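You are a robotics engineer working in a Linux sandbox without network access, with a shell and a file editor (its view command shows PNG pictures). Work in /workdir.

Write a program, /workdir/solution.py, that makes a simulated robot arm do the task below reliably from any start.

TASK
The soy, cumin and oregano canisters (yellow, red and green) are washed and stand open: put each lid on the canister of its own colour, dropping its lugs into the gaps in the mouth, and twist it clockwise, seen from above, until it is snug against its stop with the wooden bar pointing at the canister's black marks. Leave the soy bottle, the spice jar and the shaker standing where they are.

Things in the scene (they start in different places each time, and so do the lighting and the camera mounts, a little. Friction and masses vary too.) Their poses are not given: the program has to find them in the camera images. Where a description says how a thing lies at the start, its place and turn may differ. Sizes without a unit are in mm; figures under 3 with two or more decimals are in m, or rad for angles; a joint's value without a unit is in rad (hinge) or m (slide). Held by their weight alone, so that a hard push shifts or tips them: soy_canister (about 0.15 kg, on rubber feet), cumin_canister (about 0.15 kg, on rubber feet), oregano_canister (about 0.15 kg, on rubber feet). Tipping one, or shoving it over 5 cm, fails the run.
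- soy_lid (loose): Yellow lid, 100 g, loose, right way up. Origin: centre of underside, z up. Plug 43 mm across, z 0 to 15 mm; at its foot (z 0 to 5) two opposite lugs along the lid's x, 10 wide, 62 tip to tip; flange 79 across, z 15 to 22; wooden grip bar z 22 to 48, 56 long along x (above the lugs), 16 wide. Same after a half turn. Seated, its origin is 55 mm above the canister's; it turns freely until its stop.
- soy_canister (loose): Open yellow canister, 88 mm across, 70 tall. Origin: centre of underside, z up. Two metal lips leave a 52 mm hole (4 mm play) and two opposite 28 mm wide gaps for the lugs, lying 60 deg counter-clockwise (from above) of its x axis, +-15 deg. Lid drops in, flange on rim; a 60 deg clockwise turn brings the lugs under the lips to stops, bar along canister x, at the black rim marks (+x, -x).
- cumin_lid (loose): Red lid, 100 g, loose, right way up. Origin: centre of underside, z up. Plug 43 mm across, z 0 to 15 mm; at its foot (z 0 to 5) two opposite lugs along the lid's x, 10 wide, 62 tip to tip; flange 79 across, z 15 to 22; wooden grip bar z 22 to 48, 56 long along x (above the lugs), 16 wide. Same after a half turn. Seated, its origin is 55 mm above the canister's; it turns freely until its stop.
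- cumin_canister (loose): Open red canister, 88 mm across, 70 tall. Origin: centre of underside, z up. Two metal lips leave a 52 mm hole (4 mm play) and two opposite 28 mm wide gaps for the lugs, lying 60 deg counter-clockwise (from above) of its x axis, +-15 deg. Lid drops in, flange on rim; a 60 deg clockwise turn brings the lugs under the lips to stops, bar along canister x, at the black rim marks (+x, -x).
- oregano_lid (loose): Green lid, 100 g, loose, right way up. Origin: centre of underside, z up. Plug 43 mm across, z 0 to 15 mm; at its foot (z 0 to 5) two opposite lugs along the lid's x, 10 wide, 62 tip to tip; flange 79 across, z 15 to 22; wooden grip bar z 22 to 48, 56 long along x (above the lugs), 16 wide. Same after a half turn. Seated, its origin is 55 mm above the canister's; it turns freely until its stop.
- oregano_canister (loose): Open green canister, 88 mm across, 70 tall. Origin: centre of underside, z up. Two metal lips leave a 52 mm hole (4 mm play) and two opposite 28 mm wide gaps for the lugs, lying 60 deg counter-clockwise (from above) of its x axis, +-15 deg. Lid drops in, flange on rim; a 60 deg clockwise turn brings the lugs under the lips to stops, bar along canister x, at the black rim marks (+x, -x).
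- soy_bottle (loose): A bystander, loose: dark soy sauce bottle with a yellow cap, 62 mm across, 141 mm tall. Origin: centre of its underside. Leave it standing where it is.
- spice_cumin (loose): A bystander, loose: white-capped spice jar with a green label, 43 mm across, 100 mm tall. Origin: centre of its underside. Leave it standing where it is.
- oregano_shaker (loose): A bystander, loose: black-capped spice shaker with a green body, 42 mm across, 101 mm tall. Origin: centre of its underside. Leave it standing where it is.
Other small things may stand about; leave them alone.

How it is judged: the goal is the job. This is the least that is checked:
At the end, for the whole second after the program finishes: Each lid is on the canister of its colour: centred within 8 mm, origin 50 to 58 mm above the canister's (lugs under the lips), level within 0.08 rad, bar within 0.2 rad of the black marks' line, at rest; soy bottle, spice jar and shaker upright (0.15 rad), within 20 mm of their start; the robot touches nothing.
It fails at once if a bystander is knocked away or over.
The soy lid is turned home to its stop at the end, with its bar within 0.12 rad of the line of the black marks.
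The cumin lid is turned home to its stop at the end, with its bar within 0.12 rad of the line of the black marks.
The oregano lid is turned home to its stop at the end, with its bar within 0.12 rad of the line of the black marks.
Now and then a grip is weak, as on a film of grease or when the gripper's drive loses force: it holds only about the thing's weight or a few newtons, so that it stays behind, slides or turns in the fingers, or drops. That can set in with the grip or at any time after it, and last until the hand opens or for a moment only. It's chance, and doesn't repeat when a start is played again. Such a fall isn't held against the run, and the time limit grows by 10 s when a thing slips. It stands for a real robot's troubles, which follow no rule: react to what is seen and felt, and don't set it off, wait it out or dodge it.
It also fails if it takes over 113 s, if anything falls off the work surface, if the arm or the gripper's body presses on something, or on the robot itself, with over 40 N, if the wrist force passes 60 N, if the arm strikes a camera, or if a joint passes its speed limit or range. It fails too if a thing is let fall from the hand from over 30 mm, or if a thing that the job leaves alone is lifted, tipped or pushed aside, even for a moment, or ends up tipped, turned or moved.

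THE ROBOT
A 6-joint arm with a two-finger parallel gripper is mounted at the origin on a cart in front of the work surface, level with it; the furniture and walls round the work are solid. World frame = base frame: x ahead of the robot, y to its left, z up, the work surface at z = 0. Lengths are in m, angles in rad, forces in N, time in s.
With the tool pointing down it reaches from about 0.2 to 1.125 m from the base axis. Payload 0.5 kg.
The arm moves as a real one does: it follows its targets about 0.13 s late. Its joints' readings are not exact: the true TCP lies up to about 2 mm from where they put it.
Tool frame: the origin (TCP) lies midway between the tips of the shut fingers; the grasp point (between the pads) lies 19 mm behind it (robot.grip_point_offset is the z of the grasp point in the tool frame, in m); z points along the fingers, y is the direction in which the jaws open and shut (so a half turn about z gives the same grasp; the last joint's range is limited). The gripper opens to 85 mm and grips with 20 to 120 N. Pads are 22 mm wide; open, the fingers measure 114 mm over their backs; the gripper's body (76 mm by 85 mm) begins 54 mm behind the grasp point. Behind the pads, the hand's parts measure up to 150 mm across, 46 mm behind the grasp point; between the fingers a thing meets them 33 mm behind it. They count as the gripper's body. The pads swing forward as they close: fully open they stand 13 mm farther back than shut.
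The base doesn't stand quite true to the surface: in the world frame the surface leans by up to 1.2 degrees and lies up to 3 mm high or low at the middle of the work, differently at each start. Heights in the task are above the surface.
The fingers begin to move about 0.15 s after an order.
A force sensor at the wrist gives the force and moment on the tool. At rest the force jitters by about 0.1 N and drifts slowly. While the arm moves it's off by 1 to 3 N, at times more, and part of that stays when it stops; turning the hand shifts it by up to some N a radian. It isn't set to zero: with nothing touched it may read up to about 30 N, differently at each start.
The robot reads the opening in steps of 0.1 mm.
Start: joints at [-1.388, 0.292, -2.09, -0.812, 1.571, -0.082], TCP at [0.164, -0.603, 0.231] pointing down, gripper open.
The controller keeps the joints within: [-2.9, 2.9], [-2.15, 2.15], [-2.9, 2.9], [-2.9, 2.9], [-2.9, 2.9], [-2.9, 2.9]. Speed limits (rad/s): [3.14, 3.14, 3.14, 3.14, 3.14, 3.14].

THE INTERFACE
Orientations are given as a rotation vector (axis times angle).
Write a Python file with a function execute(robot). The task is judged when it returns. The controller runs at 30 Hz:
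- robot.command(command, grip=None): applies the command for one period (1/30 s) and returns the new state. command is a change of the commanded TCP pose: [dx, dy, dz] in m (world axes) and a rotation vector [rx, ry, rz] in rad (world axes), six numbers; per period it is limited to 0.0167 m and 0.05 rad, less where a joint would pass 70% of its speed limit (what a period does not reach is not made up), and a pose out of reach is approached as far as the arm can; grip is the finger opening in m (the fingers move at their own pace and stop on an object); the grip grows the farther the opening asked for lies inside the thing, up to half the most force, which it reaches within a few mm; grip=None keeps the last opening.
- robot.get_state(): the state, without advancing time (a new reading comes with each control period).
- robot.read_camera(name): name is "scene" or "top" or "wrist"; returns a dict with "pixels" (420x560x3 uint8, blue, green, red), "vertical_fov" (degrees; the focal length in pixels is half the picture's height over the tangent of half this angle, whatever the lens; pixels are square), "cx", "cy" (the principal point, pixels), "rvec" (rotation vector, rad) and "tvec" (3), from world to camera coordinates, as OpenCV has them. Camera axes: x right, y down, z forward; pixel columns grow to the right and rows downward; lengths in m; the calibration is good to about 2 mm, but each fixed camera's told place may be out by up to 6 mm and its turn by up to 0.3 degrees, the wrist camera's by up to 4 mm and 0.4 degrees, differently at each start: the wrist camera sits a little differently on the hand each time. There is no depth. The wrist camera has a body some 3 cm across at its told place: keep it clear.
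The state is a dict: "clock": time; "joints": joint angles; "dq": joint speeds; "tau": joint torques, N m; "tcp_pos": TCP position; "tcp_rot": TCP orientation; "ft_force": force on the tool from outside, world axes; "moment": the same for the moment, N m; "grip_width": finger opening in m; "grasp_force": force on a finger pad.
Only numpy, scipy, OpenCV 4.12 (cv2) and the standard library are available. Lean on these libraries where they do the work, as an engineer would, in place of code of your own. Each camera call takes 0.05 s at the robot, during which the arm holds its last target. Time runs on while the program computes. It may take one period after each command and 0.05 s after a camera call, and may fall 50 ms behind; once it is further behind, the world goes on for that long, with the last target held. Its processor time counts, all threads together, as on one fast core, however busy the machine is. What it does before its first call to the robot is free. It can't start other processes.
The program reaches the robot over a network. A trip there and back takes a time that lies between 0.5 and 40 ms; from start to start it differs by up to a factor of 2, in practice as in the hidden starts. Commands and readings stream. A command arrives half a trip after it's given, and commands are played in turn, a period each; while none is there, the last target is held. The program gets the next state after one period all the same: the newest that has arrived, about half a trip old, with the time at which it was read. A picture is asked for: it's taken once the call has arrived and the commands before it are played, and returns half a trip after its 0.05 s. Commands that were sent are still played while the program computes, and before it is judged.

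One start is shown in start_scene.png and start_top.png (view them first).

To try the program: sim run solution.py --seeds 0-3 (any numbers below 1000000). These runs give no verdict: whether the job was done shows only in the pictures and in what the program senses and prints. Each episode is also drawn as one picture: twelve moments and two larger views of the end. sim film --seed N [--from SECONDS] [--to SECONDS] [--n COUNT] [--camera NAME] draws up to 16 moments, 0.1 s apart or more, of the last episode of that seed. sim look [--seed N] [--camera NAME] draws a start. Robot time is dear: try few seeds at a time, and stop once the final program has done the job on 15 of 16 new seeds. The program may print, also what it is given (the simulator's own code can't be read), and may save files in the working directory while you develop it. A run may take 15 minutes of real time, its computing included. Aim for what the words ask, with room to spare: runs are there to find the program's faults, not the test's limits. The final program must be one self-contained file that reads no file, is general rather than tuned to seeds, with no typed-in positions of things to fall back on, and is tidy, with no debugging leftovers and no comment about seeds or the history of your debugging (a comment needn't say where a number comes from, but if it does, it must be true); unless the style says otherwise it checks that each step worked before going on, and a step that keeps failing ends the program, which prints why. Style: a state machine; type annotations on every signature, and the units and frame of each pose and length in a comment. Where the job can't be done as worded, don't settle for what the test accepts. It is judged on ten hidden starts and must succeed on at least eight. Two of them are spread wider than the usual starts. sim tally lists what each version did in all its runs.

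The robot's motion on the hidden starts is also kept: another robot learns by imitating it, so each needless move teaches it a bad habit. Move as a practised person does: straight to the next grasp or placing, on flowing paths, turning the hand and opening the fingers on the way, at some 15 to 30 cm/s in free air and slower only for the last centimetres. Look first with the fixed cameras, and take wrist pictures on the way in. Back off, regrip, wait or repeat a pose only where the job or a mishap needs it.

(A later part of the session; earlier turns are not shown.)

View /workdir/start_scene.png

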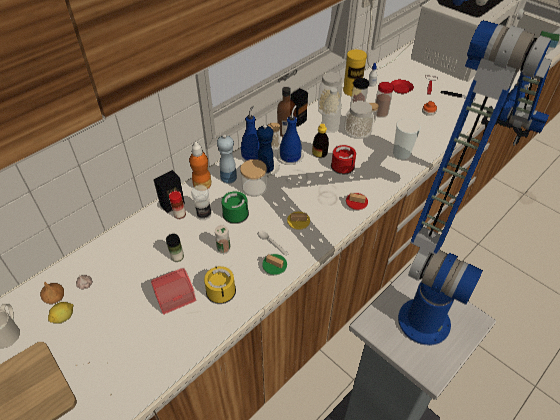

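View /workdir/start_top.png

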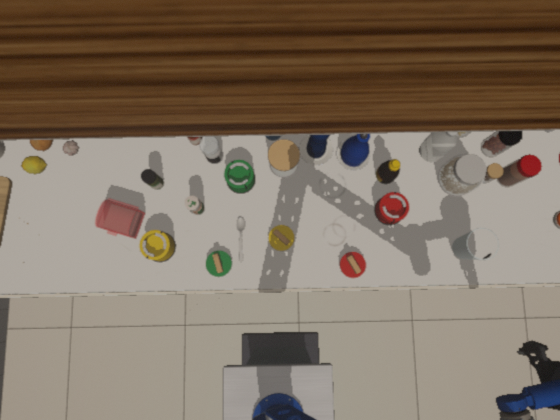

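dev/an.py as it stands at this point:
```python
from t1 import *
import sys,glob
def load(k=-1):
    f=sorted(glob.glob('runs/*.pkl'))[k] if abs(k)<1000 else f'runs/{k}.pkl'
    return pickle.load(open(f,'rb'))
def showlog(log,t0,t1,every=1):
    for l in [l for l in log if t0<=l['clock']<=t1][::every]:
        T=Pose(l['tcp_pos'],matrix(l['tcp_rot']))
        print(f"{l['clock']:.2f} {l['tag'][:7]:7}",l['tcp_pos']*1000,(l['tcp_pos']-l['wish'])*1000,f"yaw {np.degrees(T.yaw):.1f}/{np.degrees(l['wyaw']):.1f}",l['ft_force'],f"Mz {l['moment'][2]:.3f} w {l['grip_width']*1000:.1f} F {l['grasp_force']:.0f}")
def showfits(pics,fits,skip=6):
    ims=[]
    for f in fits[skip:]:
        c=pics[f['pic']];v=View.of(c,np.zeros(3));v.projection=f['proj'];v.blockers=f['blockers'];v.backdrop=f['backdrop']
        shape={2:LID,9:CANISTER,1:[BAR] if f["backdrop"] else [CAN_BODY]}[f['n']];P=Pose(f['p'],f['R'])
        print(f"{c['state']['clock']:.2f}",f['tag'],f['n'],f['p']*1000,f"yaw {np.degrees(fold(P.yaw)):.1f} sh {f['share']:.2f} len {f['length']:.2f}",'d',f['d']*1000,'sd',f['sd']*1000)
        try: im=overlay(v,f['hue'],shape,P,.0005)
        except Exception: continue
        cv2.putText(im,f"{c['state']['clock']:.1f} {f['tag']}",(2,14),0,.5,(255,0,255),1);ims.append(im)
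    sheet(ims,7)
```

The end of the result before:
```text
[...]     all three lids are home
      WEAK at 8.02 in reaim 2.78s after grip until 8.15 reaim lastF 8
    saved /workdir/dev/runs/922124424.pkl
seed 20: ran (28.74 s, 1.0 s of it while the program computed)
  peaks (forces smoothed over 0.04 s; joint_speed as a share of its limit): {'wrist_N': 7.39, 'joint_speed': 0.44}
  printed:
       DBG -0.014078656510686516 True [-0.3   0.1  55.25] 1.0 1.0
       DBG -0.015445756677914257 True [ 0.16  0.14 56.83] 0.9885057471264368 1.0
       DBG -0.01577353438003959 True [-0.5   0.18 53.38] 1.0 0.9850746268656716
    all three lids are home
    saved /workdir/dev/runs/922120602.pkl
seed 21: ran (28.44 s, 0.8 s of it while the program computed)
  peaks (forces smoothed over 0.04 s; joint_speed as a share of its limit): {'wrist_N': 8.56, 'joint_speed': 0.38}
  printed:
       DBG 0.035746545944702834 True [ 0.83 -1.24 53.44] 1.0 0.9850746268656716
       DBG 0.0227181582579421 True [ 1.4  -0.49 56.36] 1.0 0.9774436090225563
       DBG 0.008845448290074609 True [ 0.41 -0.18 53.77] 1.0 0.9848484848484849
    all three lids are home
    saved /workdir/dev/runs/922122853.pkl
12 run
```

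```bash
cd /workdir/dev; python3 -c "
from an import *
log,pics,fits=load(922116572);showfits(pics,[f for f in fits if f['share']>.6]);showlog(log,17.3,19.5,2);showlog(log,22.5,26,3)
import os;os.rename('o.png','o2.png')
log,pics,fits=load(922124424);showfits(pics,fits)
s=pics[0]['state'];print(wrist_camera_shift(pics[0],Pose(s['tcp_pos'],matrix(s['tcp_rot'])),s['grip_width'])*1000)
showlog(log,6.8,8.4,2)
cv2.imwrite('o3.png',np.hstack([pics[0]['pixels'],pics[3]['pixels'],pics[4]['pixels']]))
"
```

View /workdir/dev/o.png

View /workdir/dev/o3.png

```text
3.76 approach 2 [ 429.42 -221.57  -12.57] yaw -78.3 sh 1.00 len 0.35 d [  2.17  -1.15 -12.57  -0.25  -5.58 -35.39] sd [0.21 0.27 0.83 7.39 5.34 9.04]
7.98 carry 2 [521.71 107.5  163.43] yaw 59.9 sh 1.00 len 0.17 d [ 0.5   1.02  4.87  0.24  0.07 -0.67] sd [ 0.22  0.25  0.99  3.97  3.94 12.61]
7.98 carry 9 [549.92 193.22  -5.43] yaw 19.3 sh 0.62 len 0.29 d [-0.19  0.47  2.21 -0.54 -0.56 -4.9 ] sd [ 0.52  0.59  0.97  7.95  7.93 14.65]
8.53 carry 2 [543.27 183.1  119.35] yaw 78.4 sh 0.99 len 0.11 d [-0.03 -0.02  0.16  0.15  0.03 -1.49] sd [ 0.25  0.39  1.06  3.99  3.93 13.64]
8.53 carry 9 [550.73 190.35  -3.83] yaw 19.3 sh 1.00 len 0.18 d [ 0.62 -2.4   3.81 10.7  -2.28 -4.44] sd [ 0.45  0.35  1.55  5.53  6.57 11.67]
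11.32 release 1 [549.79 189.82  53.55] yaw 16.3 sh 1.00 len 0.13 d [-0.79 -0.1   2.38  0.74 -0.03 20.76] sd [0.66 0.44 1.9  7.75 7.95 9.51]
11.32 release 1 [549.55 191.15  -0.6 ] yaw 15.1 sh 0.98 len 0.20 d [-1.03  1.23  3.24  5.54 -1.48  0.  ] sd [0.29 0.38 0.47 6.17 5.55 0.1 ]
12.57 approach 2 [436.3  294.84  -8.17] yaw 47.8 sh 0.96 len 0.33 d [-3.88 -4.86 -0.9  -3.63 -2.9   8.98] sd [ 0.27  0.24  0.92  7.12  6.96 13.34]
16.57 find_lid 2 [432.46 299.21   0.46] yaw 47.7 sh 1.00 len 0.26 d [  1.19  -0.51   9.31  14.45  -2.33 135.05] sd [ 0.36  0.33  0.72  9.95 10.69  8.87]
16.57 find_lid 2 [432.98 299.75   1.25] yaw 47.7 sh 1.00 len 0.26 d [  1.71   0.02  10.1   35.14 -24.56 135.3 ] sd [ 0.52  0.42  0.82 14.5  17.03  8.96]
16.57 find_lid 2 [432.39 299.07   0.26] yaw 47.7 sh 1.00 len 0.21 d [  0.13  -8.66 -15.9   11.12  -0.86 134.69] sd [ 0.44  0.42  0.94 11.21 11.95 12.36]
16.57 find_lid 2 [433.01 299.76   1.3 ] yaw 47.7 sh 1.00 len 0.21 d [  0.74  -7.97 -14.86  36.47 -26.58 134.85] sd [ 0.71  0.58  1.13 19.4  22.79 12.38]
16.57 find_lid 2 [432.46 299.21   0.46] yaw 47.8 sh 1.00 len 0.26 d [-3.84  4.37  8.62 15.03 -1.85 -2.89] sd [ 0.37  0.33  0.72  9.92 10.8   8.96]
16.57 find_lid 2 [433.   299.76   1.28] yaw 47.8 sh 1.00 len 0.26 d [ -3.3    4.92   9.45  37.43 -22.75  -2.75] sd [ 0.52  0.42  0.83 14.49 16.97  9.02]
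19.88 find_lid 2 [433.2  299.25   0.15] yaw 48.4 sh 1.00 len 0.28 d [  1.99   3.8    9.    13.35  -2.88 145.89] sd [ 0.3   0.34  0.68 10.04  9.52  8.25]
19.88 find_lid 2 [433.54 299.73   0.83] yaw 48.4 sh 1.00 len 0.28 d [  2.32   4.28   9.68  31.32 -19.57 146.26] sd [ 0.39  0.43  0.79 14.48 13.74  8.28]
19.88 find_lid 2 [433.23 299.22   0.17] yaw 48.4 sh 1.00 len 0.26 d [ 0.77  0.01 -0.29 12.36 -2.13  8.59] sd [ 0.33  0.37  0.75 10.55 10.03  9.06]
19.88 find_lid 2 [433.58 299.78   0.97] yaw 48.4 sh 1.00 len 0.27 d [  1.13   0.57   0.51  34.4  -19.07   9.02] sd [ 0.43  0.48  0.87 15.91 15.1   8.96]
22.38 carry 2 [579.15 116.36 160.61] yaw 78.6 sh 1.00 len 0.14 d [ 0.09  0.06  1.13  0.13 -0.16  3.11] sd [ 0.36  0.35  1.81  3.99  3.94 16.61]
22.38 carry 9 [640.4   39.39  -6.09] yaw 24.1 sh 0.80 len 0.15 d [  4.21  -4.19   2.76   5.05  -2.33 -17.42] sd [ 1.04  1.34  2.76  7.32  7.25 23.82]
22.93 carry 2 [634.58  46.5  120.75] yaw 84.2 sh 1.00 len 0.12 d [-0.02  0.05 -0.63  0.2   0.02  1.21] sd [ 0.24  0.38  1.11  3.99  3.92 13.74]
22.93 carry 9 [639.26  41.93  -4.73] yaw 23.8 sh 0.98 len 0.08 d [-1.14  2.54  1.36  1.74 -0.45 -5.11] sd [ 0.46  0.34  2.46  6.93  6.67 24.91]
25.72 release 1 [640.09  40.55  53.56] yaw 21.4 sh 1.00 len 0.13 d [ 0.8  -0.07  3.29  0.55  0.15  0.57] sd [0.63 0.47 1.92 7.77 7.95 9.08]
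25.72 release 1 [638.22  42.92  -2.69] yaw 21.3 sh 0.98 len 0.20 d [-1.07  2.29  2.04  3.55 -2.08  0.  ] sd [0.31 0.41 0.44 6.66 5.71 0.1 ]
27.40 approach 2 [533.15   6.96  -7.37] yaw -72.1 sh 0.98 len 0.35 d [ 2.36 -3.58  2.2  -0.26  5.19  8.08] sd [ 0.19  0.29  0.76  7.64  6.44 11.92]
30.19 carry 2 [591.06 -83.59 162.35] yaw 60.0 sh 1.00 len 0.13 d [ 0.2   0.6   3.13  0.26 -0.02 -6.19] sd [ 0.51  0.31  2.07  3.98  3.96 18.61]
30.19 carry 9 [ 642.77 -160.22   -7.9 ] yaw -26.9 sh 0.76 len 0.21 d [ -0.49  -4.34   0.83   4.06  -3.51 -32.53] sd [ 0.64  0.88  1.79  6.71  6.51 16.39]
30.77 carry 2 [ 634.36 -154.22  120.01] yaw 34.4 sh 0.99 len 0.11 d [ 0.01 -0.07  1.13  0.07 -0.27  3.19] sd [ 0.38  0.3   1.09  3.95  3.97 14.26]
30.77 carry 9 [ 642.4  -157.06   -6.82] yaw -27.1 sh 1.00 len 0.16 d [-0.38  3.16  1.07  2.23 -1.63 -2.5 ] sd [ 0.32  0.37  1.42  5.75  5.04 10.96]
33.77 release 1 [ 641.82 -156.94   47.88] yaw -29.1 sh 1.00 len 0.13 d [-0.52  0.32 -0.29  0.26 -0.25  4.71] sd [0.77 0.5  1.97 7.85 7.92 9.44]
33.77 release 1 [ 641.99 -155.53   -5.04] yaw -29.4 sh 0.98 len 0.20 d [-0.35  1.73  1.78  7.35 -0.55 -0.  ] sd [0.3  0.33 0.45 5.64 5.69 0.1 ]
17.32 grasp   [432.2  298.52  29.72] [-0.26 -0.69  0.26] yaw 47.7/47.7 [-1.53 -1.09  1.74] Mz 0.021 w 16.2 F 0
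17.39 carry   [432.22 298.61  30.  ] [-0.24 -0.6  -0.28] yaw 47.7/47.7 [-1.96 -2.07  2.75] Mz 0.040 w 14.6 F 60
17.46 carry   [431.96 298.61  30.04] [-0.49 -0.61 -2.89] yaw 47.7/47.7 [-1.75 -1.66  0.75] Mz 0.019 w 14.6 F 60
17.52 carry   [431.6  298.53  31.09] [-0.86 -0.69 -8.02] yaw 47.7/47.7 [-1.41 -1.61 -0.09] Mz 0.032 w 14.6 F 60
17.59 carry   [431.3  298.43  34.55] [ -1.15  -0.78 -13.78] yaw 47.7/47.7 [-1.22 -1.81  0.42] Mz 0.049 w 14.6 F 60
17.66 carry   [430.96 298.29  41.05] [ -1.49  -0.93 -19.61] yaw 47.7/47.7 [-2.06 -0.7   0.37] Mz 0.047 w 14.6 F 60
17.73 carry   [430.34 297.96  50.49] [ -2.11  -1.25 -25.57] yaw 47.7/47.7 [-2.13 -1.08  0.58] Mz 0.040 w 14.6 F 60
17.79 carry   [429.06 297.25  62.61] [ -3.4   -1.97 -31.58] yaw 47.7/47.7 [-1.2  -0.68  0.62] Mz 0.028 w 14.6 F 60
17.86 carry   [427.49 296.37  77.34] [ -5.33  -2.39 -35.41] yaw 47.7/47.9 [-2.9  -0.99 -0.82] Mz 0.029 w 15.8 F 12
17.93 set_dow [427.61 296.46  94.14] [ -4.98  -2.59 -17.39] yaw 47.7/47.9 [-2.19 -0.85  2.87] Mz 0.022 w 15.8 F 8
17.99 set_dow [429.07 297.27 105.92] [-3.47 -1.83 -1.11] yaw 47.7/47.9 [-1.65 -0.88  4.64] Mz 0.044 w 14.3 F 64
18.06 set_dow [429.88 297.72 108.72] [-2.63 -1.44  9.22] yaw 47.7/47.9 [-0.94 -0.51  2.22] Mz 0.025 w 14.3 F 64
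18.12 set_dow [430.38 297.96 107.11] [-2.11 -1.22 16.53] yaw 47.8/47.9 [-1.57 -2.38  2.35] Mz 0.040 w 14.3 F 64
18.19 set_dow [432.35 299.09 101.89] [-0.12 -0.1  19.35] yaw 47.8/47.9 [-1.45 -1.46  0.94] Mz 0.036 w 14.3 F 64
18.26 set_dow [433.63 299.8   94.14] [ 1.16  0.59 18.74] yaw 47.8/47.9 [-1.19 -1.86 -0.03] Mz 0.018 w 14.3 F 64
18.32 set_dow [434.67 300.37  86.52] [ 2.21  1.16 17.35] yaw 47.8/47.9 [-1.72 -1.5   1.18] Mz 0.039 w 14.3 F 64
18.39 set_dow [434.78 300.44  79.22] [ 2.33  1.22 15.37] yaw 47.8/47.9 [-0.89 -1.76  0.95] Mz 0.037 w 14.3 F 64
18.46 set_dow [434.28 300.16  72.23] [ 1.83  0.94 12.82] yaw 47.8/47.9 [-1.24 -1.36  1.06] Mz 0.031 w 14.3 F 64
18.52 set_dow [433.58 299.76  65.99] [ 1.13  0.55 10.1 ] yaw 47.8/47.9 [-0.51 -1.43 -0.02] Mz 0.021 w 14.3 F 64
18.59 set_dow [433.01 299.44  60.83] [0.55 0.23 7.7 ] yaw 47.8/47.9 [-2.35 -0.8   0.09] Mz 0.045 w 14.3 F 64
18.66 set_dow [432.64 299.24  56.77] [0.18 0.03 6.31] yaw 47.8/47.9 [-1.16 -1.08  1.03] Mz 0.023 w 14.3 F 64
18.73 set_dow [432.47 299.15  53.51] [ 0.01 -0.07  5.71] yaw 47.8/47.9 [-1.06 -1.16  1.07] Mz 0.038 w 14.3 F 64
18.79 set_dow [432.38 299.1   50.61] [-0.07 -0.12  5.48] yaw 47.8/47.9 [-1.58 -0.94  1.5 ] Mz 0.048 w 14.3 F 64
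18.86 set_dow [432.32 299.07  47.84] [-0.13 -0.15  5.38] yaw 47.9/47.9 [-1.77 -1.07  1.57] Mz 0.003 w 14.3 F 64
18.93 set_dow [432.27 299.04  45.11] [-0.19 -0.17  5.31] yaw 47.9/47.9 [-2.28 -0.52  1.05] Mz 0.033 w 14.3 F 64
18.99 set_dow [432.22 299.02  42.4 ] [-0.23 -0.2   5.27] yaw 47.9/47.9 [-2.11 -1.96  1.27] Mz 0.046 w 14.3 F 64
19.06 set_dow [432.19 298.99  39.69] [-0.27 -0.22  5.22] yaw 47.9/47.9 [-1.21 -1.43  0.86] Mz 0.038 w 14.3 F 64
19.12 set_dow [432.16 298.98  36.99] [-0.3  -0.24  4.96] yaw 47.9/47.9 [-2.02 -0.77  0.68] Mz 0.045 w 14.3 F 64
19.19 set_dow [432.52 299.14  35.02] [ 0.07 -0.07  4.66] yaw 47.9/47.9 [-5.91 -5.22 17.36] Mz 0.050 w 14.3 F 66
19.26 find_li [433.44 299.68  34.84] [ 0.99  0.46 -0.18] yaw 47.9/47.9 [-5.2  -4.36 16.86] Mz 0.074 w 14.3 F 66
19.32 find_li [433.47 299.7   34.86] [ 1.01  0.48 -0.16] yaw 47.9/47.9 [-5.26 -4.14 17.24] Mz 0.049 w 14.3 F 66
19.39 find_li [432.54 299.16  34.03] [ 0.09 -0.05 -0.99] yaw 47.9/47.9 [-1.7  -1.62  1.92] Mz 0.021 w 20.2 F 0
19.46 find_li [431.97 298.89  33.62] [-0.48 -0.32 -1.4 ] yaw 47.9/47.9 [-1.91 -0.93  2.1 ] Mz 0.041 w 30.1 F 0
22.51 carry   [599.42  89.72 186.94] [-16.96  21.62   8.2 ] yaw 81.6/82.8 [ 0.04 -1.44  2.01] Mz 0.050 w 14.6 F 60
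22.61 carry   [610.36  75.42 181.18] [-17.03  21.08  12.52] yaw 82.8/83.4 [ 0.26 -3.19  0.73] Mz 0.041 w 14.6 F 60
22.71 carry   [621.66  61.7  172.24] [-13.21  16.68  16.34] yaw 83.5/83.7 [-1.14 -1.71  0.42] Mz 0.069 w 14.6 F 60
22.81 carry   [630.58  50.88 160.2 ] [-7.9  10.39 17.81] yaw 83.8/83.9 [-0.78 -0.35  2.17] Mz 0.049 w 14.6 F 60
22.96 carry   [636.83  41.87 139.92] [-2.97  3.03  9.89] yaw 84.0/83.9 [-0.54 -2.02  0.9 ] Mz 0.040 w 14.6 F 60
23.06 carry   [639.31  39.88 131.74] [-0.49  0.82 11.75] yaw 83.9/83.8 [-1.57 -0.4   0.67] Mz 0.064 w 14.6 F 60
23.16 carry   [641.84  39.36 124.03] [ 2.46 -0.57 11.77] yaw 83.9/83.7 [-0.9  -0.84  0.59] Mz 0.061 w 14.6 F 60
23.26 carry   [642.09  39.35 116.2 ] [ 3.07 -1.29  9.73] yaw 83.8/83.6 [-1.69 -0.6   0.33] Mz 0.076 w 14.6 F 60
23.36 insert  [640.48  39.39 109.06] [ 1.54 -1.43  6.91] yaw 83.6/83.5 [-1.5  -0.79 -0.02] Mz 0.064 w 14.6 F 60
23.46 insert  [639.56  39.41 103.88] [ 0.62 -1.41  5.39] yaw 83.5/83.5 [-0.99 -0.86  0.9 ] Mz 0.062 w 14.6 F 60
23.56 insert  [639.16  39.42  99.94] [ 0.22 -1.4   4.47] yaw 83.5/83.5 [-1.26 -1.21  1.2 ] Mz 0.046 w 14.6 F 60
23.66 insert  [639.01  39.42  96.71] [ 0.07 -1.4   4.52] yaw 83.4/83.5 [-1.28 -1.56  1.6 ] Mz 0.044 w 14.6 F 60
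23.76 insert  [638.92  39.42  93.44] [-0.02 -1.4   5.03] yaw 83.4/83.5 [-1.68 -1.67  1.41] Mz 0.049 w 14.6 F 60
23.86 insert  [638.86  39.42  89.76] [-0.09 -1.4   5.34] yaw 83.4/83.5 [-1.61 -1.55  0.91] Mz 0.046 w 14.6 F 60
23.96 insert  [638.7   39.42  85.75] [-0.24 -1.4   4.22] yaw 83.4/83.5 [-1.1  -0.93  1.27] Mz 0.046 w 14.6 F 60
24.06 insert  [638.81  39.41  82.87] [-0.13 -1.41  2.99] yaw 83.4/83.5 [-2.93 -1.21  4.54] Mz 0.053 w 14.6 F 60
24.16 twist   [639.74  39.41  82.83] [ 0.81 -1.41  0.  ] yaw 83.4/82.8 [-3.92 -1.46 11.09] Mz 0.124 w 14.6 F 61
24.26 twist   [639.83  39.41  82.84] [ 0.94 -1.42  0.01] yaw 82.5/79.7 [-1.93 -1.37  8.56] Mz 0.115 w 14.6 F 61
24.36 twist   [639.83  39.39  82.85] [ 0.99 -1.46  0.02] yaw 79.8/74.4 [-2.49 -1.73  9.35] Mz 0.141 w 14.6 F 61
24.46 twist   [639.83  39.38  82.84] [ 1.06 -1.49  0.01] yaw 75.0/67.8 [-1.72 -1.42  9.04] Mz 0.120 w 14.6 F 61
24.56 twist   [639.84  39.38  82.86] [ 1.13 -1.54  0.03] yaw 68.9/61.2 [-1.44 -1.41 10.56] Mz 0.116 w 14.6 F 61
24.66 twist   [639.86  39.37  82.88] [ 1.21 -1.59  0.05] yaw 62.5/54.6 [-1.55 -1.66 11.26] Mz 0.125 w 14.6 F 61
24.76 twist   [639.88  39.37  82.9 ] [ 1.28 -1.64  0.07] yaw 55.9/48.0 [-1.73 -1.51 10.52] Mz 0.127 w 14.6 F 61
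24.86 twist   [639.9   39.37  82.93] [ 1.35 -1.7   0.09] yaw 49.3/41.4 [-1.34 -2.06 11.9 ] Mz 0.113 w 14.6 F 61
24.96 twist   [639.93  39.38  82.95] [ 1.42 -1.75  0.12] yaw 42.8/34.8 [-2.56 -2.66 12.87] Mz 0.107 w 14.6 F 61
25.06 twist   [639.91  39.38  82.95] [ 1.43 -1.81  0.12] yaw 36.2/29.0 [-3.13 -2.2  14.57] Mz 0.156 w 14.6 F 62
25.16 twist   [639.83  39.74  82.93] [ 1.37 -1.49  0.1 ] yaw 30.6/25.1 [-4.88 -1.15 13.64] Mz 0.270 w 14.6 F 62
25.26 twist   [639.82  40.4   82.94] [ 1.37 -0.85  0.11] yaw 26.4/23.0 [-3.52  0.32 13.95] Mz 0.259 w 14.6 F 62
25.36 twist   [639.81  40.47  82.95] [ 1.36 -0.8   0.12] yaw 23.8/21.6 [-4.84 -1.88 14.79] Mz 0.246 w 14.6 F 62
25.46 release [639.81  40.48  82.96] [ 1.37 -0.79  0.13] yaw 22.1/21.1 [-4.21 -1.02 15.14] Mz 0.242 w 14.6 F 62
25.56 release [639.71  40.46  82.81] [ 1.26 -0.81 -0.02] yaw 21.4/21.1 [-1.   -0.81  7.13] Mz 0.045 w 16.0 F 6
25.66 release [638.59  40.38  82.07] [ 0.14 -0.9  -0.76] yaw 21.1/21.1 [-1.83 -1.31  1.71] Mz 0.006 w 30.4 F 0
25.82 approac [638.27  40.5   81.91] [-0.18 -0.77 -4.38] yaw 21.0/21.1 [-1.07 -1.03  2.41] Mz 0.028 w 42.0 F 0
25.92 approac [636.49  40.87  81.82] [ -1.96  -0.4  -14.81] yaw 21.1/21.1 [-1.64 -1.    1.32] Mz 0.009 w 42.0 F 0
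3.94 approach 2 [ 428.81 -228.4   -11.88] yaw 65.9 sh 1.00 len 0.34 d [ -3.38  -9.15 -11.88   0.83  -5.68 -28.56] sd [0.21 0.32 0.97 7.53 6.23 9.05]
3.94 approach 9 [ 502.39 -345.28   -9.4 ] yaw -25.2 sh 1.00 len 0.08 d [ 1.56 -2.34  2.1   5.1  -4.88 -6.22] sd [ 1.11  1.94  2.85  7.6   7.34 29.6 ]
6.40 carry 2 [ 451.71 -270.25  158.8 ] yaw 50.3 sh 0.99 len 0.12 d [-1.01 -1.06  5.9   0.31 -0.1  -5.02] sd [ 0.62  0.4   2.57  3.98  3.98 20.53]
6.40 carry 9 [ 503.36 -347.67  -10.08] yaw -27.4 sh 0.71 len 0.26 d [  2.53  -4.73   1.41   0.72  -4.85 -43.79] sd [ 0.53  0.64  1.13  5.61  7.08 14.25]
6.92 carry 2 [ 493.04 -334.66  126.38] yaw 36.1 sh 0.97 len 0.10 d [-0.16 -0.13  1.32  0.09 -0.13  0.22] sd [ 0.39  0.49  1.53  3.96  3.98 16.03]
6.92 carry 9 [ 503.05 -343.89   -8.08] yaw -27.6 sh 0.87 len 0.15 d [  2.21  -0.95   3.41   3.11 -10.56 -47.52] sd [ 0.39  0.48  2.27  7.32  6.29 16.84]
9.21 reaim 2 [ 440.29 -384.94  154.92] yaw 32.5 sh 1.00 len 0.16 d [ 0.56  0.26 -4.92  0.16 -0.11  2.33] sd [ 0.28  0.41  1.57  3.96  3.98 15.58]
9.21 reaim 9 [ 503.22 -344.47   -6.33] yaw -25.6 sh 0.98 len 0.56 d [ 0.17 -0.58  1.75 -0.17 -0.09 34.37] sd [0.41 0.46 0.47 7.06 6.23 6.42]
9.29 carry 2 [ 439.6  -385.03  151.52] yaw 32.5 sh 1.00 len 0.16 d [-0.02 -0.07 -0.5   0.22 -0.18  0.73] sd [ 0.26  0.39  1.43  3.95  3.98 14.97]
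9.29 carry 9 [ 503.24 -344.33   -6.26] yaw -25.7 sh 0.99 len 0.56 d [ 0.02  0.14  0.07  0.32  0.05 -0.58] sd [0.4  0.45 0.44 6.94 6.17 5.58]
10.15 carry 2 [ 493.3  -351.25  148.74] yaw 33.9 sh 1.00 len 0.12 d [-0.21 -0.19  0.13  0.2  -0.2   1.18] sd [ 0.36  0.47  1.43  3.95  3.97 15.41]
10.15 carry 9 [ 504.21 -343.11   -7.12] yaw -25.6 sh 0.98 len 0.26 d [ 0.98  1.22 -0.86  5.69 -6.35  2.15] sd [0.37 0.42 0.9  5.99 5.29 8.97]
13.07 release 1 [ 501.9  -343.9    49.69] yaw -27.8 sh 1.00 len 0.13 d [-0.94 -0.36  1.82  0.28 -0.45 10.48] sd [0.71 0.43 1.98 7.81 7.91 9.6 ]
13.07 release 1 [ 502.51 -343.18   -5.5 ] yaw -28.4 sh 0.93 len 0.19 d [-0.33  0.35  1.63 -0.27 -6.84  0.  ] sd [0.35 0.33 0.58 5.62 6.32 0.1 ]
14.62 approach 2 [ 437.09 -107.15  -10.54] yaw -28.5 sh 0.80 len 0.27 d [ -1.3    3.78  -0.56   0.96  -0.87 -20.02] sd [ 0.35  0.25  1.02  6.55  7.47 11.06]
17.84 carry 2 [540.99 -27.21 163.77] yaw 49.6 sh 0.93 len 0.16 d [ 1.08  1.22  6.37  0.27 -0.03  1.42] sd [ 0.23  0.39  1.35  3.96  3.96 14.1 ]
17.84 carry 9 [620.71  20.79  -3.28] yaw 25.1 sh 0.88 len 0.42 d [ 4.31 -2.44  5.35  0.36 -1.51  2.31] sd [ 0.55  0.54  0.77  7.78  7.76 11.59]
18.52 carry 2 [609.82  16.68 122.56] yaw 83.4 sh 0.79 len 0.08 d [-0.11 -0.16  0.46  0.11  0.1  -4.01] sd [ 0.37  0.55  1.62  3.99  3.94 16.48]
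18.52 carry 2 [609.89  17.66 122.05] yaw 83.5 sh 0.81 len 0.09 d [-0.03  0.82 -0.04 38.28 -1.4  -2.25] sd [ 0.62  1.69  1.75 62.8  23.37 22.66]
18.52 carry 9 [619.47  19.84  -3.29] yaw 24.7 sh 0.84 len 0.13 d [-1.25 -0.95 -0.01  8.52 -3.49 -7.45] sd [ 0.54  0.39  1.16  6.22  7.04 13.27]
21.22 release 1 [616.75  27.03  59.92] yaw 20.4 sh 1.00 len 0.12 d [ -1.7    5.36   8.21  -0.85  -0.57 -38.95] sd [ 0.68  0.54  1.94  7.7   7.94 11.95]
21.22 release 1 [617.51  22.76  -2.5 ] yaw 22.6 sh 0.89 len 0.18 d [-0.94  1.09  0.79  0.53 -9.03 -0.  ] sd [0.27 0.32 0.91 5.8  6.33 0.1 ]
22.40 release 1 [616.37  25.36  55.56] yaw 13.1 sh 0.87 len 0.09 d [-1.88  5.51  3.06 -0.59 -0.31 39.54] sd [ 0.94  0.51  2.86  7.72  7.97 12.37]
22.40 release 1 [617.38  22.6   -0.75] yaw 10.9 sh 0.98 len 0.20 d [ -0.87   2.75   1.75   0.78 -11.09   0.  ] sd [0.27 0.33 0.69 5.65 5.88 0.1 ]
23.46 release 1 [618.48  18.93  56.06] yaw 4.9 sh 1.00 len 0.13 d [ 0.29  0.3   1.81  0.1  -0.09  9.8 ] sd [0.74 0.42 1.89 7.71 7.96 9.69]
23.46 release 1 [618.52  20.83  -1.22] yaw 4.3 sh 0.99 len 0.19 d [ 0.33  2.2  -0.47  3.48 -7.9   0.  ] sd [0.27 0.33 0.85 5.75 5.96 0.1 ]
25.14 approach 2 [526.23 296.55  -9.05] yaw 53.1 sh 0.88 len 0.31 d [ -4.73  -4.03  -6.85   0.31  -1.1  -16.9 ] sd [ 0.29  0.3   1.22  7.75  7.63 16.69]
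25.14 approach 9 [664.26 273.71  -3.54] yaw -4.1 sh 0.67 len 0.38 d [  0.69   0.4    1.52  -1.66  -2.97 -27.07] sd [ 0.31  0.3   0.66  5.25  4.43 13.24]
27.60 carry 2 [573.36 288.47 158.11] yaw 56.0 sh 0.75 len 0.12 d [ 0.34  0.04  8.44  0.2  -0.19  5.95] sd [ 0.24  0.63  2.07  3.98  3.97 17.29]
27.60 carry 2 [574.2  289.87 157.68] yaw 55.7 sh 0.75 len 0.12 d [  1.18   1.44   8.01  59.24 -39.15   0.67] sd [ 0.84  1.32  2.23 47.9  36.43 21.36]
27.60 carry 9 [667.48 268.81  -6.31] yaw -2.8 sh 0.52 len 0.30 d [ 3.92 -4.5  -1.26  5.34  3.44 -3.91] sd [ 0.37  0.6   0.9   7.03  6.16 11.59]
28.12 carry 2 [653.92 274.62 129.78] yaw 57.4 sh 0.85 len 0.08 d [ 0.06 -0.16  9.1   0.14 -0.09  1.71] sd [ 0.32  0.7   1.84  3.99  3.97 17.72]
28.12 carry 9 [664.35 272.26  -2.59] yaw -4.7 sh 0.85 len 0.16 d [  0.78  -1.05   2.46   9.48  -8.99 -37.2 ] sd [ 0.45  0.48  1.92  6.65  6.5  15.11]
30.20 reaim 2 [621.52 211.6  160.96] yaw 55.1 sh 0.99 len 0.15 d [ 0.23  0.63  1.14  0.23 -0.05 -2.13] sd [ 0.26  0.49  1.76  3.98  3.97 16.15]
30.20 reaim 9 [664.62 273.18   1.19] yaw -4.0 sh 0.98 len 0.57 d [ 0.27  0.91  3.79 -0.57  0.09 13.21] sd [0.42 0.42 0.45 6.48 6.44 6.55]
30.29 carry 2 [620.82 210.66 160.31] yaw 55.0 sh 0.99 len 0.15 d [-0.02  0.05  0.16  0.21 -0.09 -1.39] sd [ 0.26  0.5   1.79  3.98  3.97 16.27]
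30.29 carry 9 [664.81 273.39   1.54] yaw -4.0 sh 0.99 len 0.56 d [0.18 0.22 0.35 0.34 0.02 0.01] sd [0.42 0.42 0.43 6.4  6.38 5.92]
31.07 carry 2 [657.97 263.16 150.67] yaw 55.8 sh 0.88 len 0.09 d [-0.06 -0.15  0.23  0.19 -0.07 -0.02] sd [ 0.29  0.66  1.87  3.98  3.97 17.38]
31.07 carry 9 [664.83 274.57   0.84] yaw -3.9 sh 0.93 len 0.25 d [ 0.03  1.18 -0.7   3.96 -4.51  1.49] sd [0.39 0.43 0.93 5.8  5.6  9.65]
33.97 release 1 [662.73 277.82  57.69] yaw -4.3 sh 1.00 len 0.12 d [-0.28  1.73  1.86  0.21 -0.12 39.09] sd [ 0.75  0.39  1.98  7.73  7.97 10.36]
33.97 release 1 [663.15 275.59   2.83] yaw -6.5 sh 0.87 len 0.17 d [ 0.14 -0.5   2.   -1.12 -4.98  0.  ] sd [0.34 0.4  0.71 6.11 6.58 0.1 ]
35.02 release 1 [663.84 276.66  58.13] yaw -12.4 sh 0.99 len 0.12 d [ 1.26  2.63  0.3  -0.66  0.22 15.73] sd [ 0.78  0.4   2.08  7.74  7.96 11.01]
35.02 release 1 [663.4  276.38   2.05] yaw -13.3 sh 0.94 len 0.16 d [ 0.82  2.36 -0.78 -2.93 -2.83  0.  ] sd [0.33 0.35 1.11 5.82 6.35 0.1 ]
[ 0.8   1.34 -0.5 ]
6.80 carry   [ 491.32 -329.86  159.76] [-8.69  9.85 19.44] yaw 37.3/35.7 [-1.64 -5.52  4.46] Mz 0.056 w 14.9 F 62
6.87 carry   [ 494.1  -334.15  149.18] [-6.94  7.2  18.06] yaw 36.4/35.4 [-2.14 -3.71  3.23] Mz 0.074 w 14.9 F 61
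6.98 carry   [ 496.3  -337.83  133.87] [-5.37  4.42 11.05] yaw 35.6/35.2 [-0.93 -4.88  3.66] Mz 0.062 w 14.9 F 61
7.05 carry   [ 498.09 -339.62  128.2 ] [-4.06  3.1  12.59] yaw 35.4/34.7 [-1.05 -4.55  3.85] Mz 0.080 w 14.9 F 61
7.12 carry   [ 499.73 -341.08  121.97] [-2.83  1.92 12.55] yaw 35.0/34.0 [-2.76 -4.39  5.18] Mz 0.053 w 14.9 F 61
7.18 carry   [ 500.83 -341.99  115.4 ] [-2.13  1.27 11.27] yaw 34.5/33.4 [-2.54 -4.33  3.98] Mz 0.080 w 14.9 F 61
7.25 carry   [ 501.76 -342.75  109.39] [-1.51  0.71  9.77] yaw 33.9/32.9 [-1.89 -5.5   2.7 ] Mz 0.074 w 14.9 F 61
7.32 carry   [ 502.52 -343.36  104.17] [-0.87  0.17  8.37] yaw 33.3/32.7 [-2.18 -4.85  2.8 ] Mz 0.071 w 14.9 F 61
7.38 carry   [ 503.16 -343.89   99.81] [-0.23 -0.35  7.1 ] yaw 33.0/32.7 [-2.16 -4.59  4.41] Mz 0.069 w 14.9 F 61
7.45 insert  [ 503.71 -344.34   96.29] [ 0.32 -0.8   6.24] yaw 32.8/32.7 [-2.29 -4.95  4.1 ] Mz 0.065 w 14.9 F 61
7.52 insert  [ 504.2  -344.74   93.46] [ 0.8  -1.2   6.08] yaw 32.7/32.7 [-2.36 -5.07  4.57] Mz 0.070 w 14.9 F 61
7.58 insert  [ 504.59 -345.16   90.99] [ 1.2  -1.62  5.42] yaw 32.7/32.7 [-2.06 -4.91  3.56] Mz 0.092 w 14.9 F 61
7.65 insert  [ 504.87 -345.43   88.88] [ 1.48 -1.89  3.92] yaw 32.7/32.7 [-1.75 -5.33  3.86] Mz 0.070 w 14.9 F 61
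7.72 insert  [ 505.14 -345.59   87.74] [ 1.74 -2.06  2.78] yaw 32.7/32.7 [-2.74 -4.06  8.22] Mz 0.099 w 14.9 F 63
7.78 reaim   [ 504.66 -345.53   87.07] [ 1.27 -1.99 -0.98] yaw 32.6/32.7 [-3.35 -5.83  3.3 ] Mz 0.075 w 14.9 F 61
7.85 reaim   [ 504.05 -344.99   86.63] [ 0.66 -1.45 -4.43] yaw 32.7/32.7 [-2.22 -5.16  3.56] Mz 0.059 w 14.9 F 61
7.92 reaim   [ 503.1  -344.24   86.03] [ -0.29  -0.7  -11.18] yaw 32.7/32.7 [-2.75 -5.14  3.09] Mz 0.074 w 14.9 F 61
7.98 reaim   [ 501.77 -343.14   87.82] [ -1.62   0.39 -18.61] yaw 32.7/32.7 [-2.39 -5.03  2.48] Mz 0.091 w 14.9 F 60
8.05 reaim   [ 500.56 -342.16   93.76] [ -2.77   1.42 -24.97] yaw 32.7/32.7 [-2.14 -5.33  3.03] Mz 0.074 w 15.8 F 12
8.12 reaim   [ 499.18 -341.01  103.03] [ -3.52   2.97 -30.47] yaw 32.7/32.7 [-1.89 -4.17  3.82] Mz 0.067 w 15.9 F 8
8.18 reaim   [ 498.52 -340.49  115.16] [ -2.66   4.47 -32.48] yaw 32.7/32.7 [-2.12 -4.55  4.44] Mz 0.080 w 14.6 F 64
8.25 reaim   [ 498.13 -341.13  129.24] [ -0.45   5.49 -31.37] yaw 32.6/32.7 [-1.91 -4.38  3.93] Mz 0.064 w 14.6 F 64
8.32 reaim   [ 496.89 -342.5   143.29] [  2.34   6.71 -28.77] yaw 32.6/32.7 [-2.96 -5.18  4.92] Mz 0.094 w 14.6 F 64
8.38 reaim   [ 494.33 -344.53  156.2 ] [  5.14   8.12 -24.5 ] yaw 32.6/32.7 [-1.67 -4.23  4.3 ] Mz 0.071 w 14.6 F 64
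```

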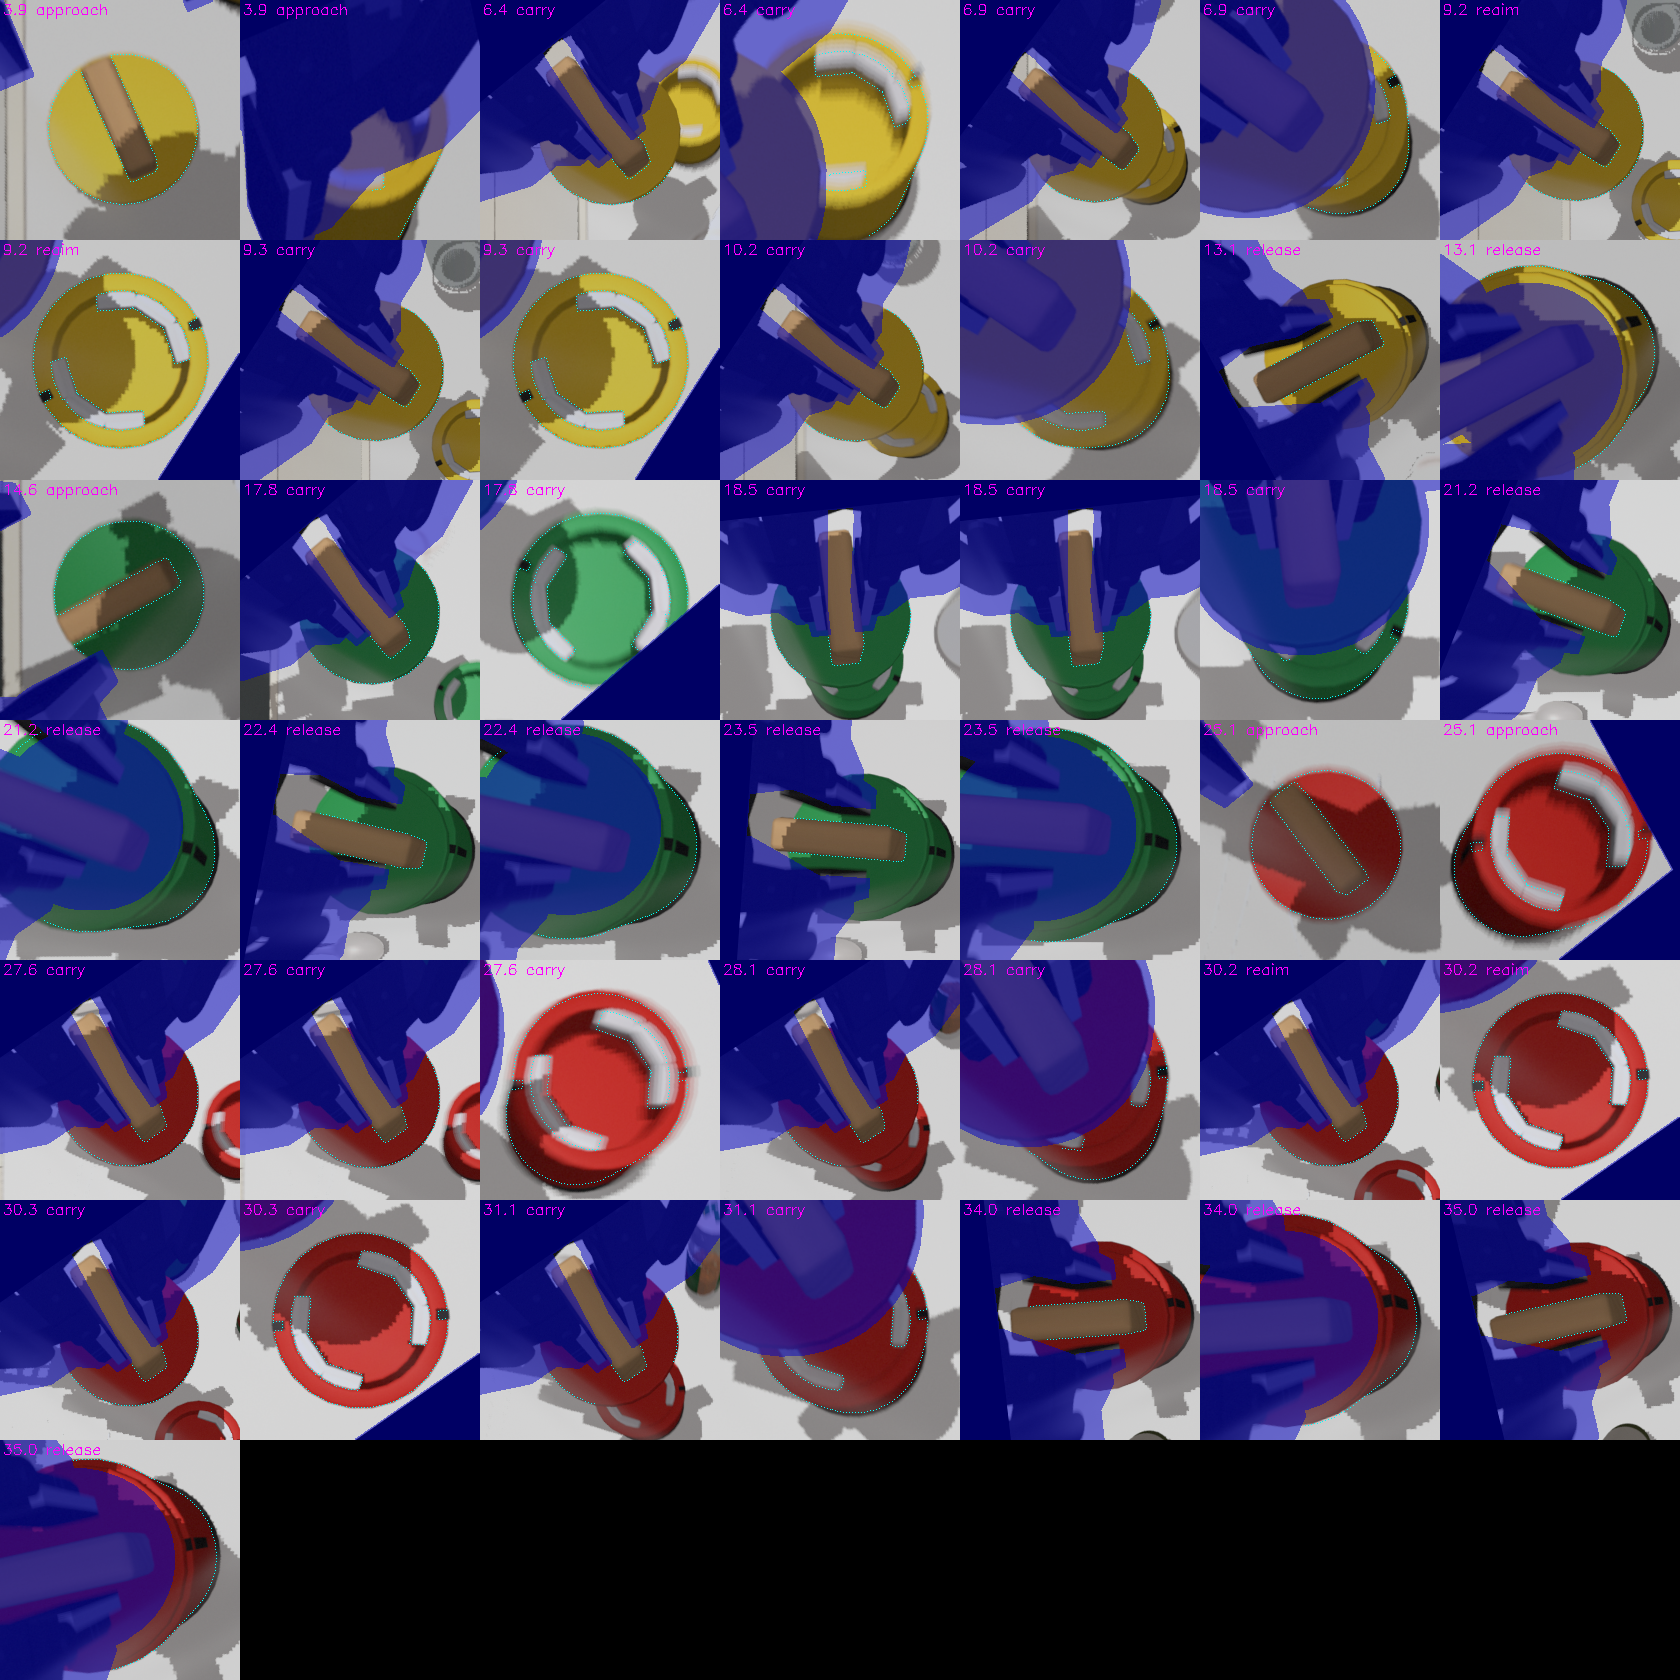

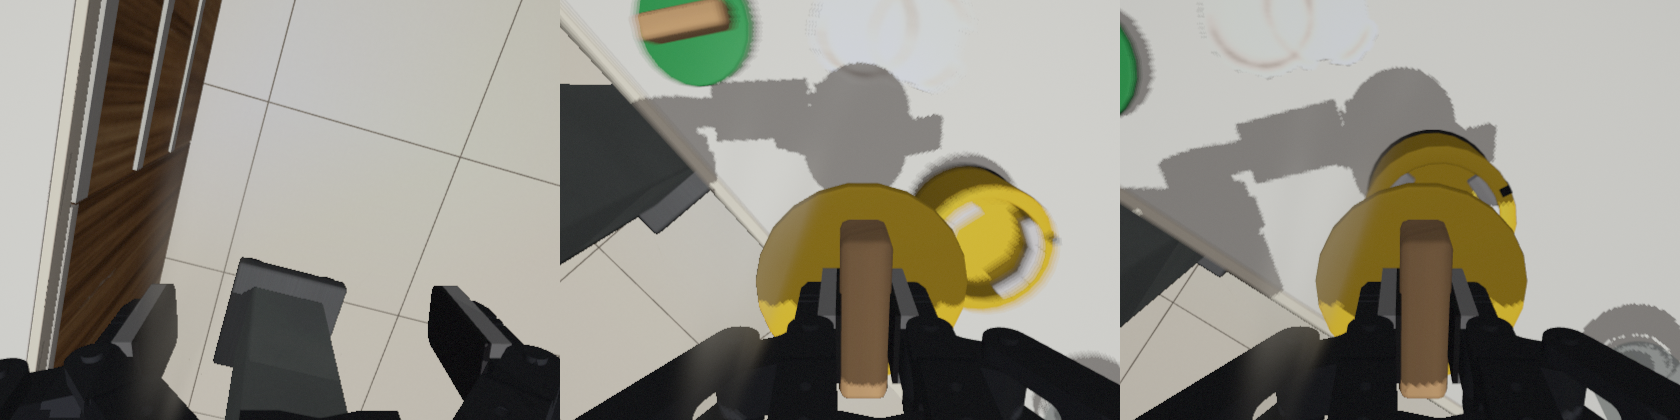

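```bash
cd /workdir/dev; python3 -c "
from an import *
log,pics,fits=load(922116572)
for l in [l for l in log if 22.9<l['clock']<24.2][::2]: print(round(l['clock'],2),(l['tcp_pos']-l['wish'])*1000,l['tau'][:3],l['joints'][:3]*1000)
log,pics,fits=load(922124424)
for l in [l for l in log if 10.2<l['clock']<11.6][::2]: print(round(l['clock'],2),(l['tcp_pos']-l['wish'])*1000,l['tau'][:3],l['joints'][:3]*1000)
"
cat > fr.py <<'E'
import numpy as np
def sim(K,band,ki,lat,e0,I0):
    x=e0;r=0;I=I0;hist=[x]*5;cmds=[0]*3;out=[]
    for k in range(36):
        cmds.append(np.clip(-K*hist[-1-lat],-3,3))
        for j in range(10):
            dt=1/300; r+=(cmds[-2]-r)*dt/.08
            I+=ki*(r-x)*dt; f=r-x+I
            x+=np.sign(f)*max(abs(f)-band,0)*dt/.025
        hist.append(x);out.append(x)
    return np.abs(out)
rng=np.random.default_rng(0)
cases=[(rng.uniform(1.5,3.3),rng.uniform(2,5),rng.integers(0,2),rng.uniform(-4,4),rng.uniform(-1,1)) for i in range(300)]
for K in (0,.5,1,1.5,2,3):
    o=np.array([sim(K,b,ki,l,e,np.clip(u*2*b,-b,b)+ (e if u>0 else 0)*0) for b,ki,l,e,u in cases])
    print(K,[np.percentile(o[:,k],[50,95]).round(2) for k in (9,15,24,35)])
E
python3 fr.py
```

```text
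22.96 [-2.97  3.03  9.89] [ -3.75 -15.48  10.65] [  -15.12   459.98 -2124.95]
23.02 [-1.53  1.53 11.19] [ -4.26 -10.08   9.01] [  -17.6    471.78 -2124.85]
23.09 [ 0.55  0.22 12.  ] [ -4.37 -10.17   6.5 ] [  -18.82   483.04 -2124.81]
23.16 [ 2.46 -0.57 11.77] [ -4.24 -11.28   3.59] [  -19.09   494.24 -2124.81]
23.23 [ 3.32 -1.1  10.68] [ -3.05 -11.65   3.6 ] [  -19.08   504.38 -2126.25]
23.29 [ 2.59 -1.41  8.71] [ -2.13 -12.09   4.11] [  -19.08   513.12 -2129.56]
23.36 [ 1.54 -1.43  6.91] [ -1.52 -12.25   4.32] [  -19.08   520.44 -2132.85]
23.43 [ 0.83 -1.42  5.95] [ -1.12 -11.95   4.17] [  -19.08   526.49 -2135.27]
23.49 [ 0.46 -1.42  4.91] [ -0.65 -12.04   4.01] [  -19.09   531.74 -2136.94]
23.56 [ 0.22 -1.4   4.47] [ -0.19 -11.92   3.88] [  -19.08   536.24 -2138.16]
23.62 [ 0.11 -1.41  4.48] [  0.41 -11.56   3.81] [  -19.09   540.27 -2139.11]
23.69 [ 0.04 -1.4   4.56] [  1.   -11.43   3.71] [  -19.08   544.26 -2139.93]
23.76 [-0.02 -1.4   5.03] [  1.58 -11.32   3.6 ] [  -19.08   548.41 -2140.72]
23.82 [-0.06 -1.4   5.3 ] [  2.26 -11.22   3.57] [  -19.08   552.98 -2141.5 ]
23.89 [-0.12 -1.4   5.16] [  2.85 -11.57   3.49] [  -19.08   557.95 -2142.29]
23.96 [-0.24 -1.4   4.22] [  3.35 -12.34   3.59] [  -19.08   562.98 -2143.07]
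24.02 [-0.36 -1.4   3.06] [  3.99 -12.65   3.52] [  -19.08   567.35 -2143.71]
24.09 [ 0.46 -1.41  3.41] [ 4.59 -7.62  3.  ] [  -19.09   569.55 -2143.71]
24.16 [ 0.81 -1.41  0.  ] [  4.58 -12.35   3.23] [  -19.07   569.99 -2143.72]
10.22 [-0.68 -2.94 15.82] [ 3.78 -8.85  4.29] [ -691.34   389.27 -2179.61]
10.28 [ 0.66 -3.46 18.46] [ 3.98 -5.68  3.43] [ -688.73   403.48 -2181.04]
10.35 [ 0.86 -3.02 18.11] [ 4.09 -7.26  3.86] [ -686.76   419.86 -2185.31]
10.42 [ 0.51 -2.16 16.07] [ 4.06 -9.11  4.31] [ -685.31   436.99 -2190.53]
10.48 [ 0.17 -1.44 13.69] [  4.2  -10.12   4.22] [ -684.34   453.27 -2195.28]
10.55 [-0.06 -0.9  11.38] [  4.14 -10.66   4.13] [ -683.75   467.88 -2199.2 ]
10.62 [-0.2  -0.54  9.29] [  4.22 -11.06   3.96] [ -683.43   480.5  -2202.28]
10.68 [-0.28 -0.37  7.48] [  4.22 -11.37   3.78] [ -683.29   491.05 -2204.62]
10.75 [-0.33 -0.3   5.96] [  4.24 -11.42   3.66] [ -683.26   499.61 -2206.38]
10.82 [-0.33 -0.28  5.26] [  4.31 -11.1    3.56] [ -683.22   506.44 -2207.69]
10.88 [-0.27 -0.3   5.17] [  4.26 -10.62   3.39] [ -683.19   512.16 -2208.7 ]
10.95 [-0.2  -0.33  5.27] [  4.25 -10.47   3.29] [ -683.16   517.51 -2209.59]
11.02 [-0.1  -0.54  5.56] [ 4.25 -9.2   2.96] [ -683.11   522.68 -2210.3 ]
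11.08 [-0.31 -0.55  5.49] [  4.31 -10.35   3.11] [ -683.13   528.11 -2211.21]
11.15 [-0.41 -0.44  5.36] [  4.41 -10.54   3.22] [ -683.12   533.71 -2212.16]
11.22 [-0.44 -0.41  5.17] [  4.44 -10.71   3.1 ] [ -683.11   539.33 -2212.93]
11.28 [-0.47 -0.39  4.33] [  4.38 -11.24   3.02] [ -683.11   544.84 -2213.61]
11.35 [-0.54 -0.33  3.2 ] [  4.41 -11.82   3.05] [ -683.12   549.67 -2214.2 ]
11.42 [ 0.04 -0.75  3.15] [ 4.47 -7.56  2.65] [ -683.1    552.68 -2214.17]
11.48 [ 0.29 -1.03 -0.01] [  4.46 -11.47   2.81] [ -683.16   553.26 -2214.28]
11.55 [ 0.3  -1.03 -0.  ] [  4.52 -15.04   2.88] [ -683.15   553.29 -2214.23]
0 [array([0.5 , 2.15]), array([0.25, 1.56]), array([0.15, 0.89]), array([0.08, 0.56])]
0.5 [array([0.52, 1.42]), array([0.34, 1.06]), array([0.17, 0.91]), array([0.08, 0.66])]
1 [array([0.47, 1.55]), array([0.3 , 1.08]), array([0.18, 0.78]), array([0.09, 0.5 ])]
1.5 [array([0.48, 1.52]), array([0.28, 0.97]), array([0.2, 0.6]), array([0.11, 0.38])]
2 [array([0.55, 1.42]), array([0.31, 0.78]), array([0.19, 0.52]), array([0.1 , 0.33])]
3 [array([0.58, 1.47]), array([0.3 , 0.88]), array([0.18, 0.75]), array([0.13, 0.55])]
```

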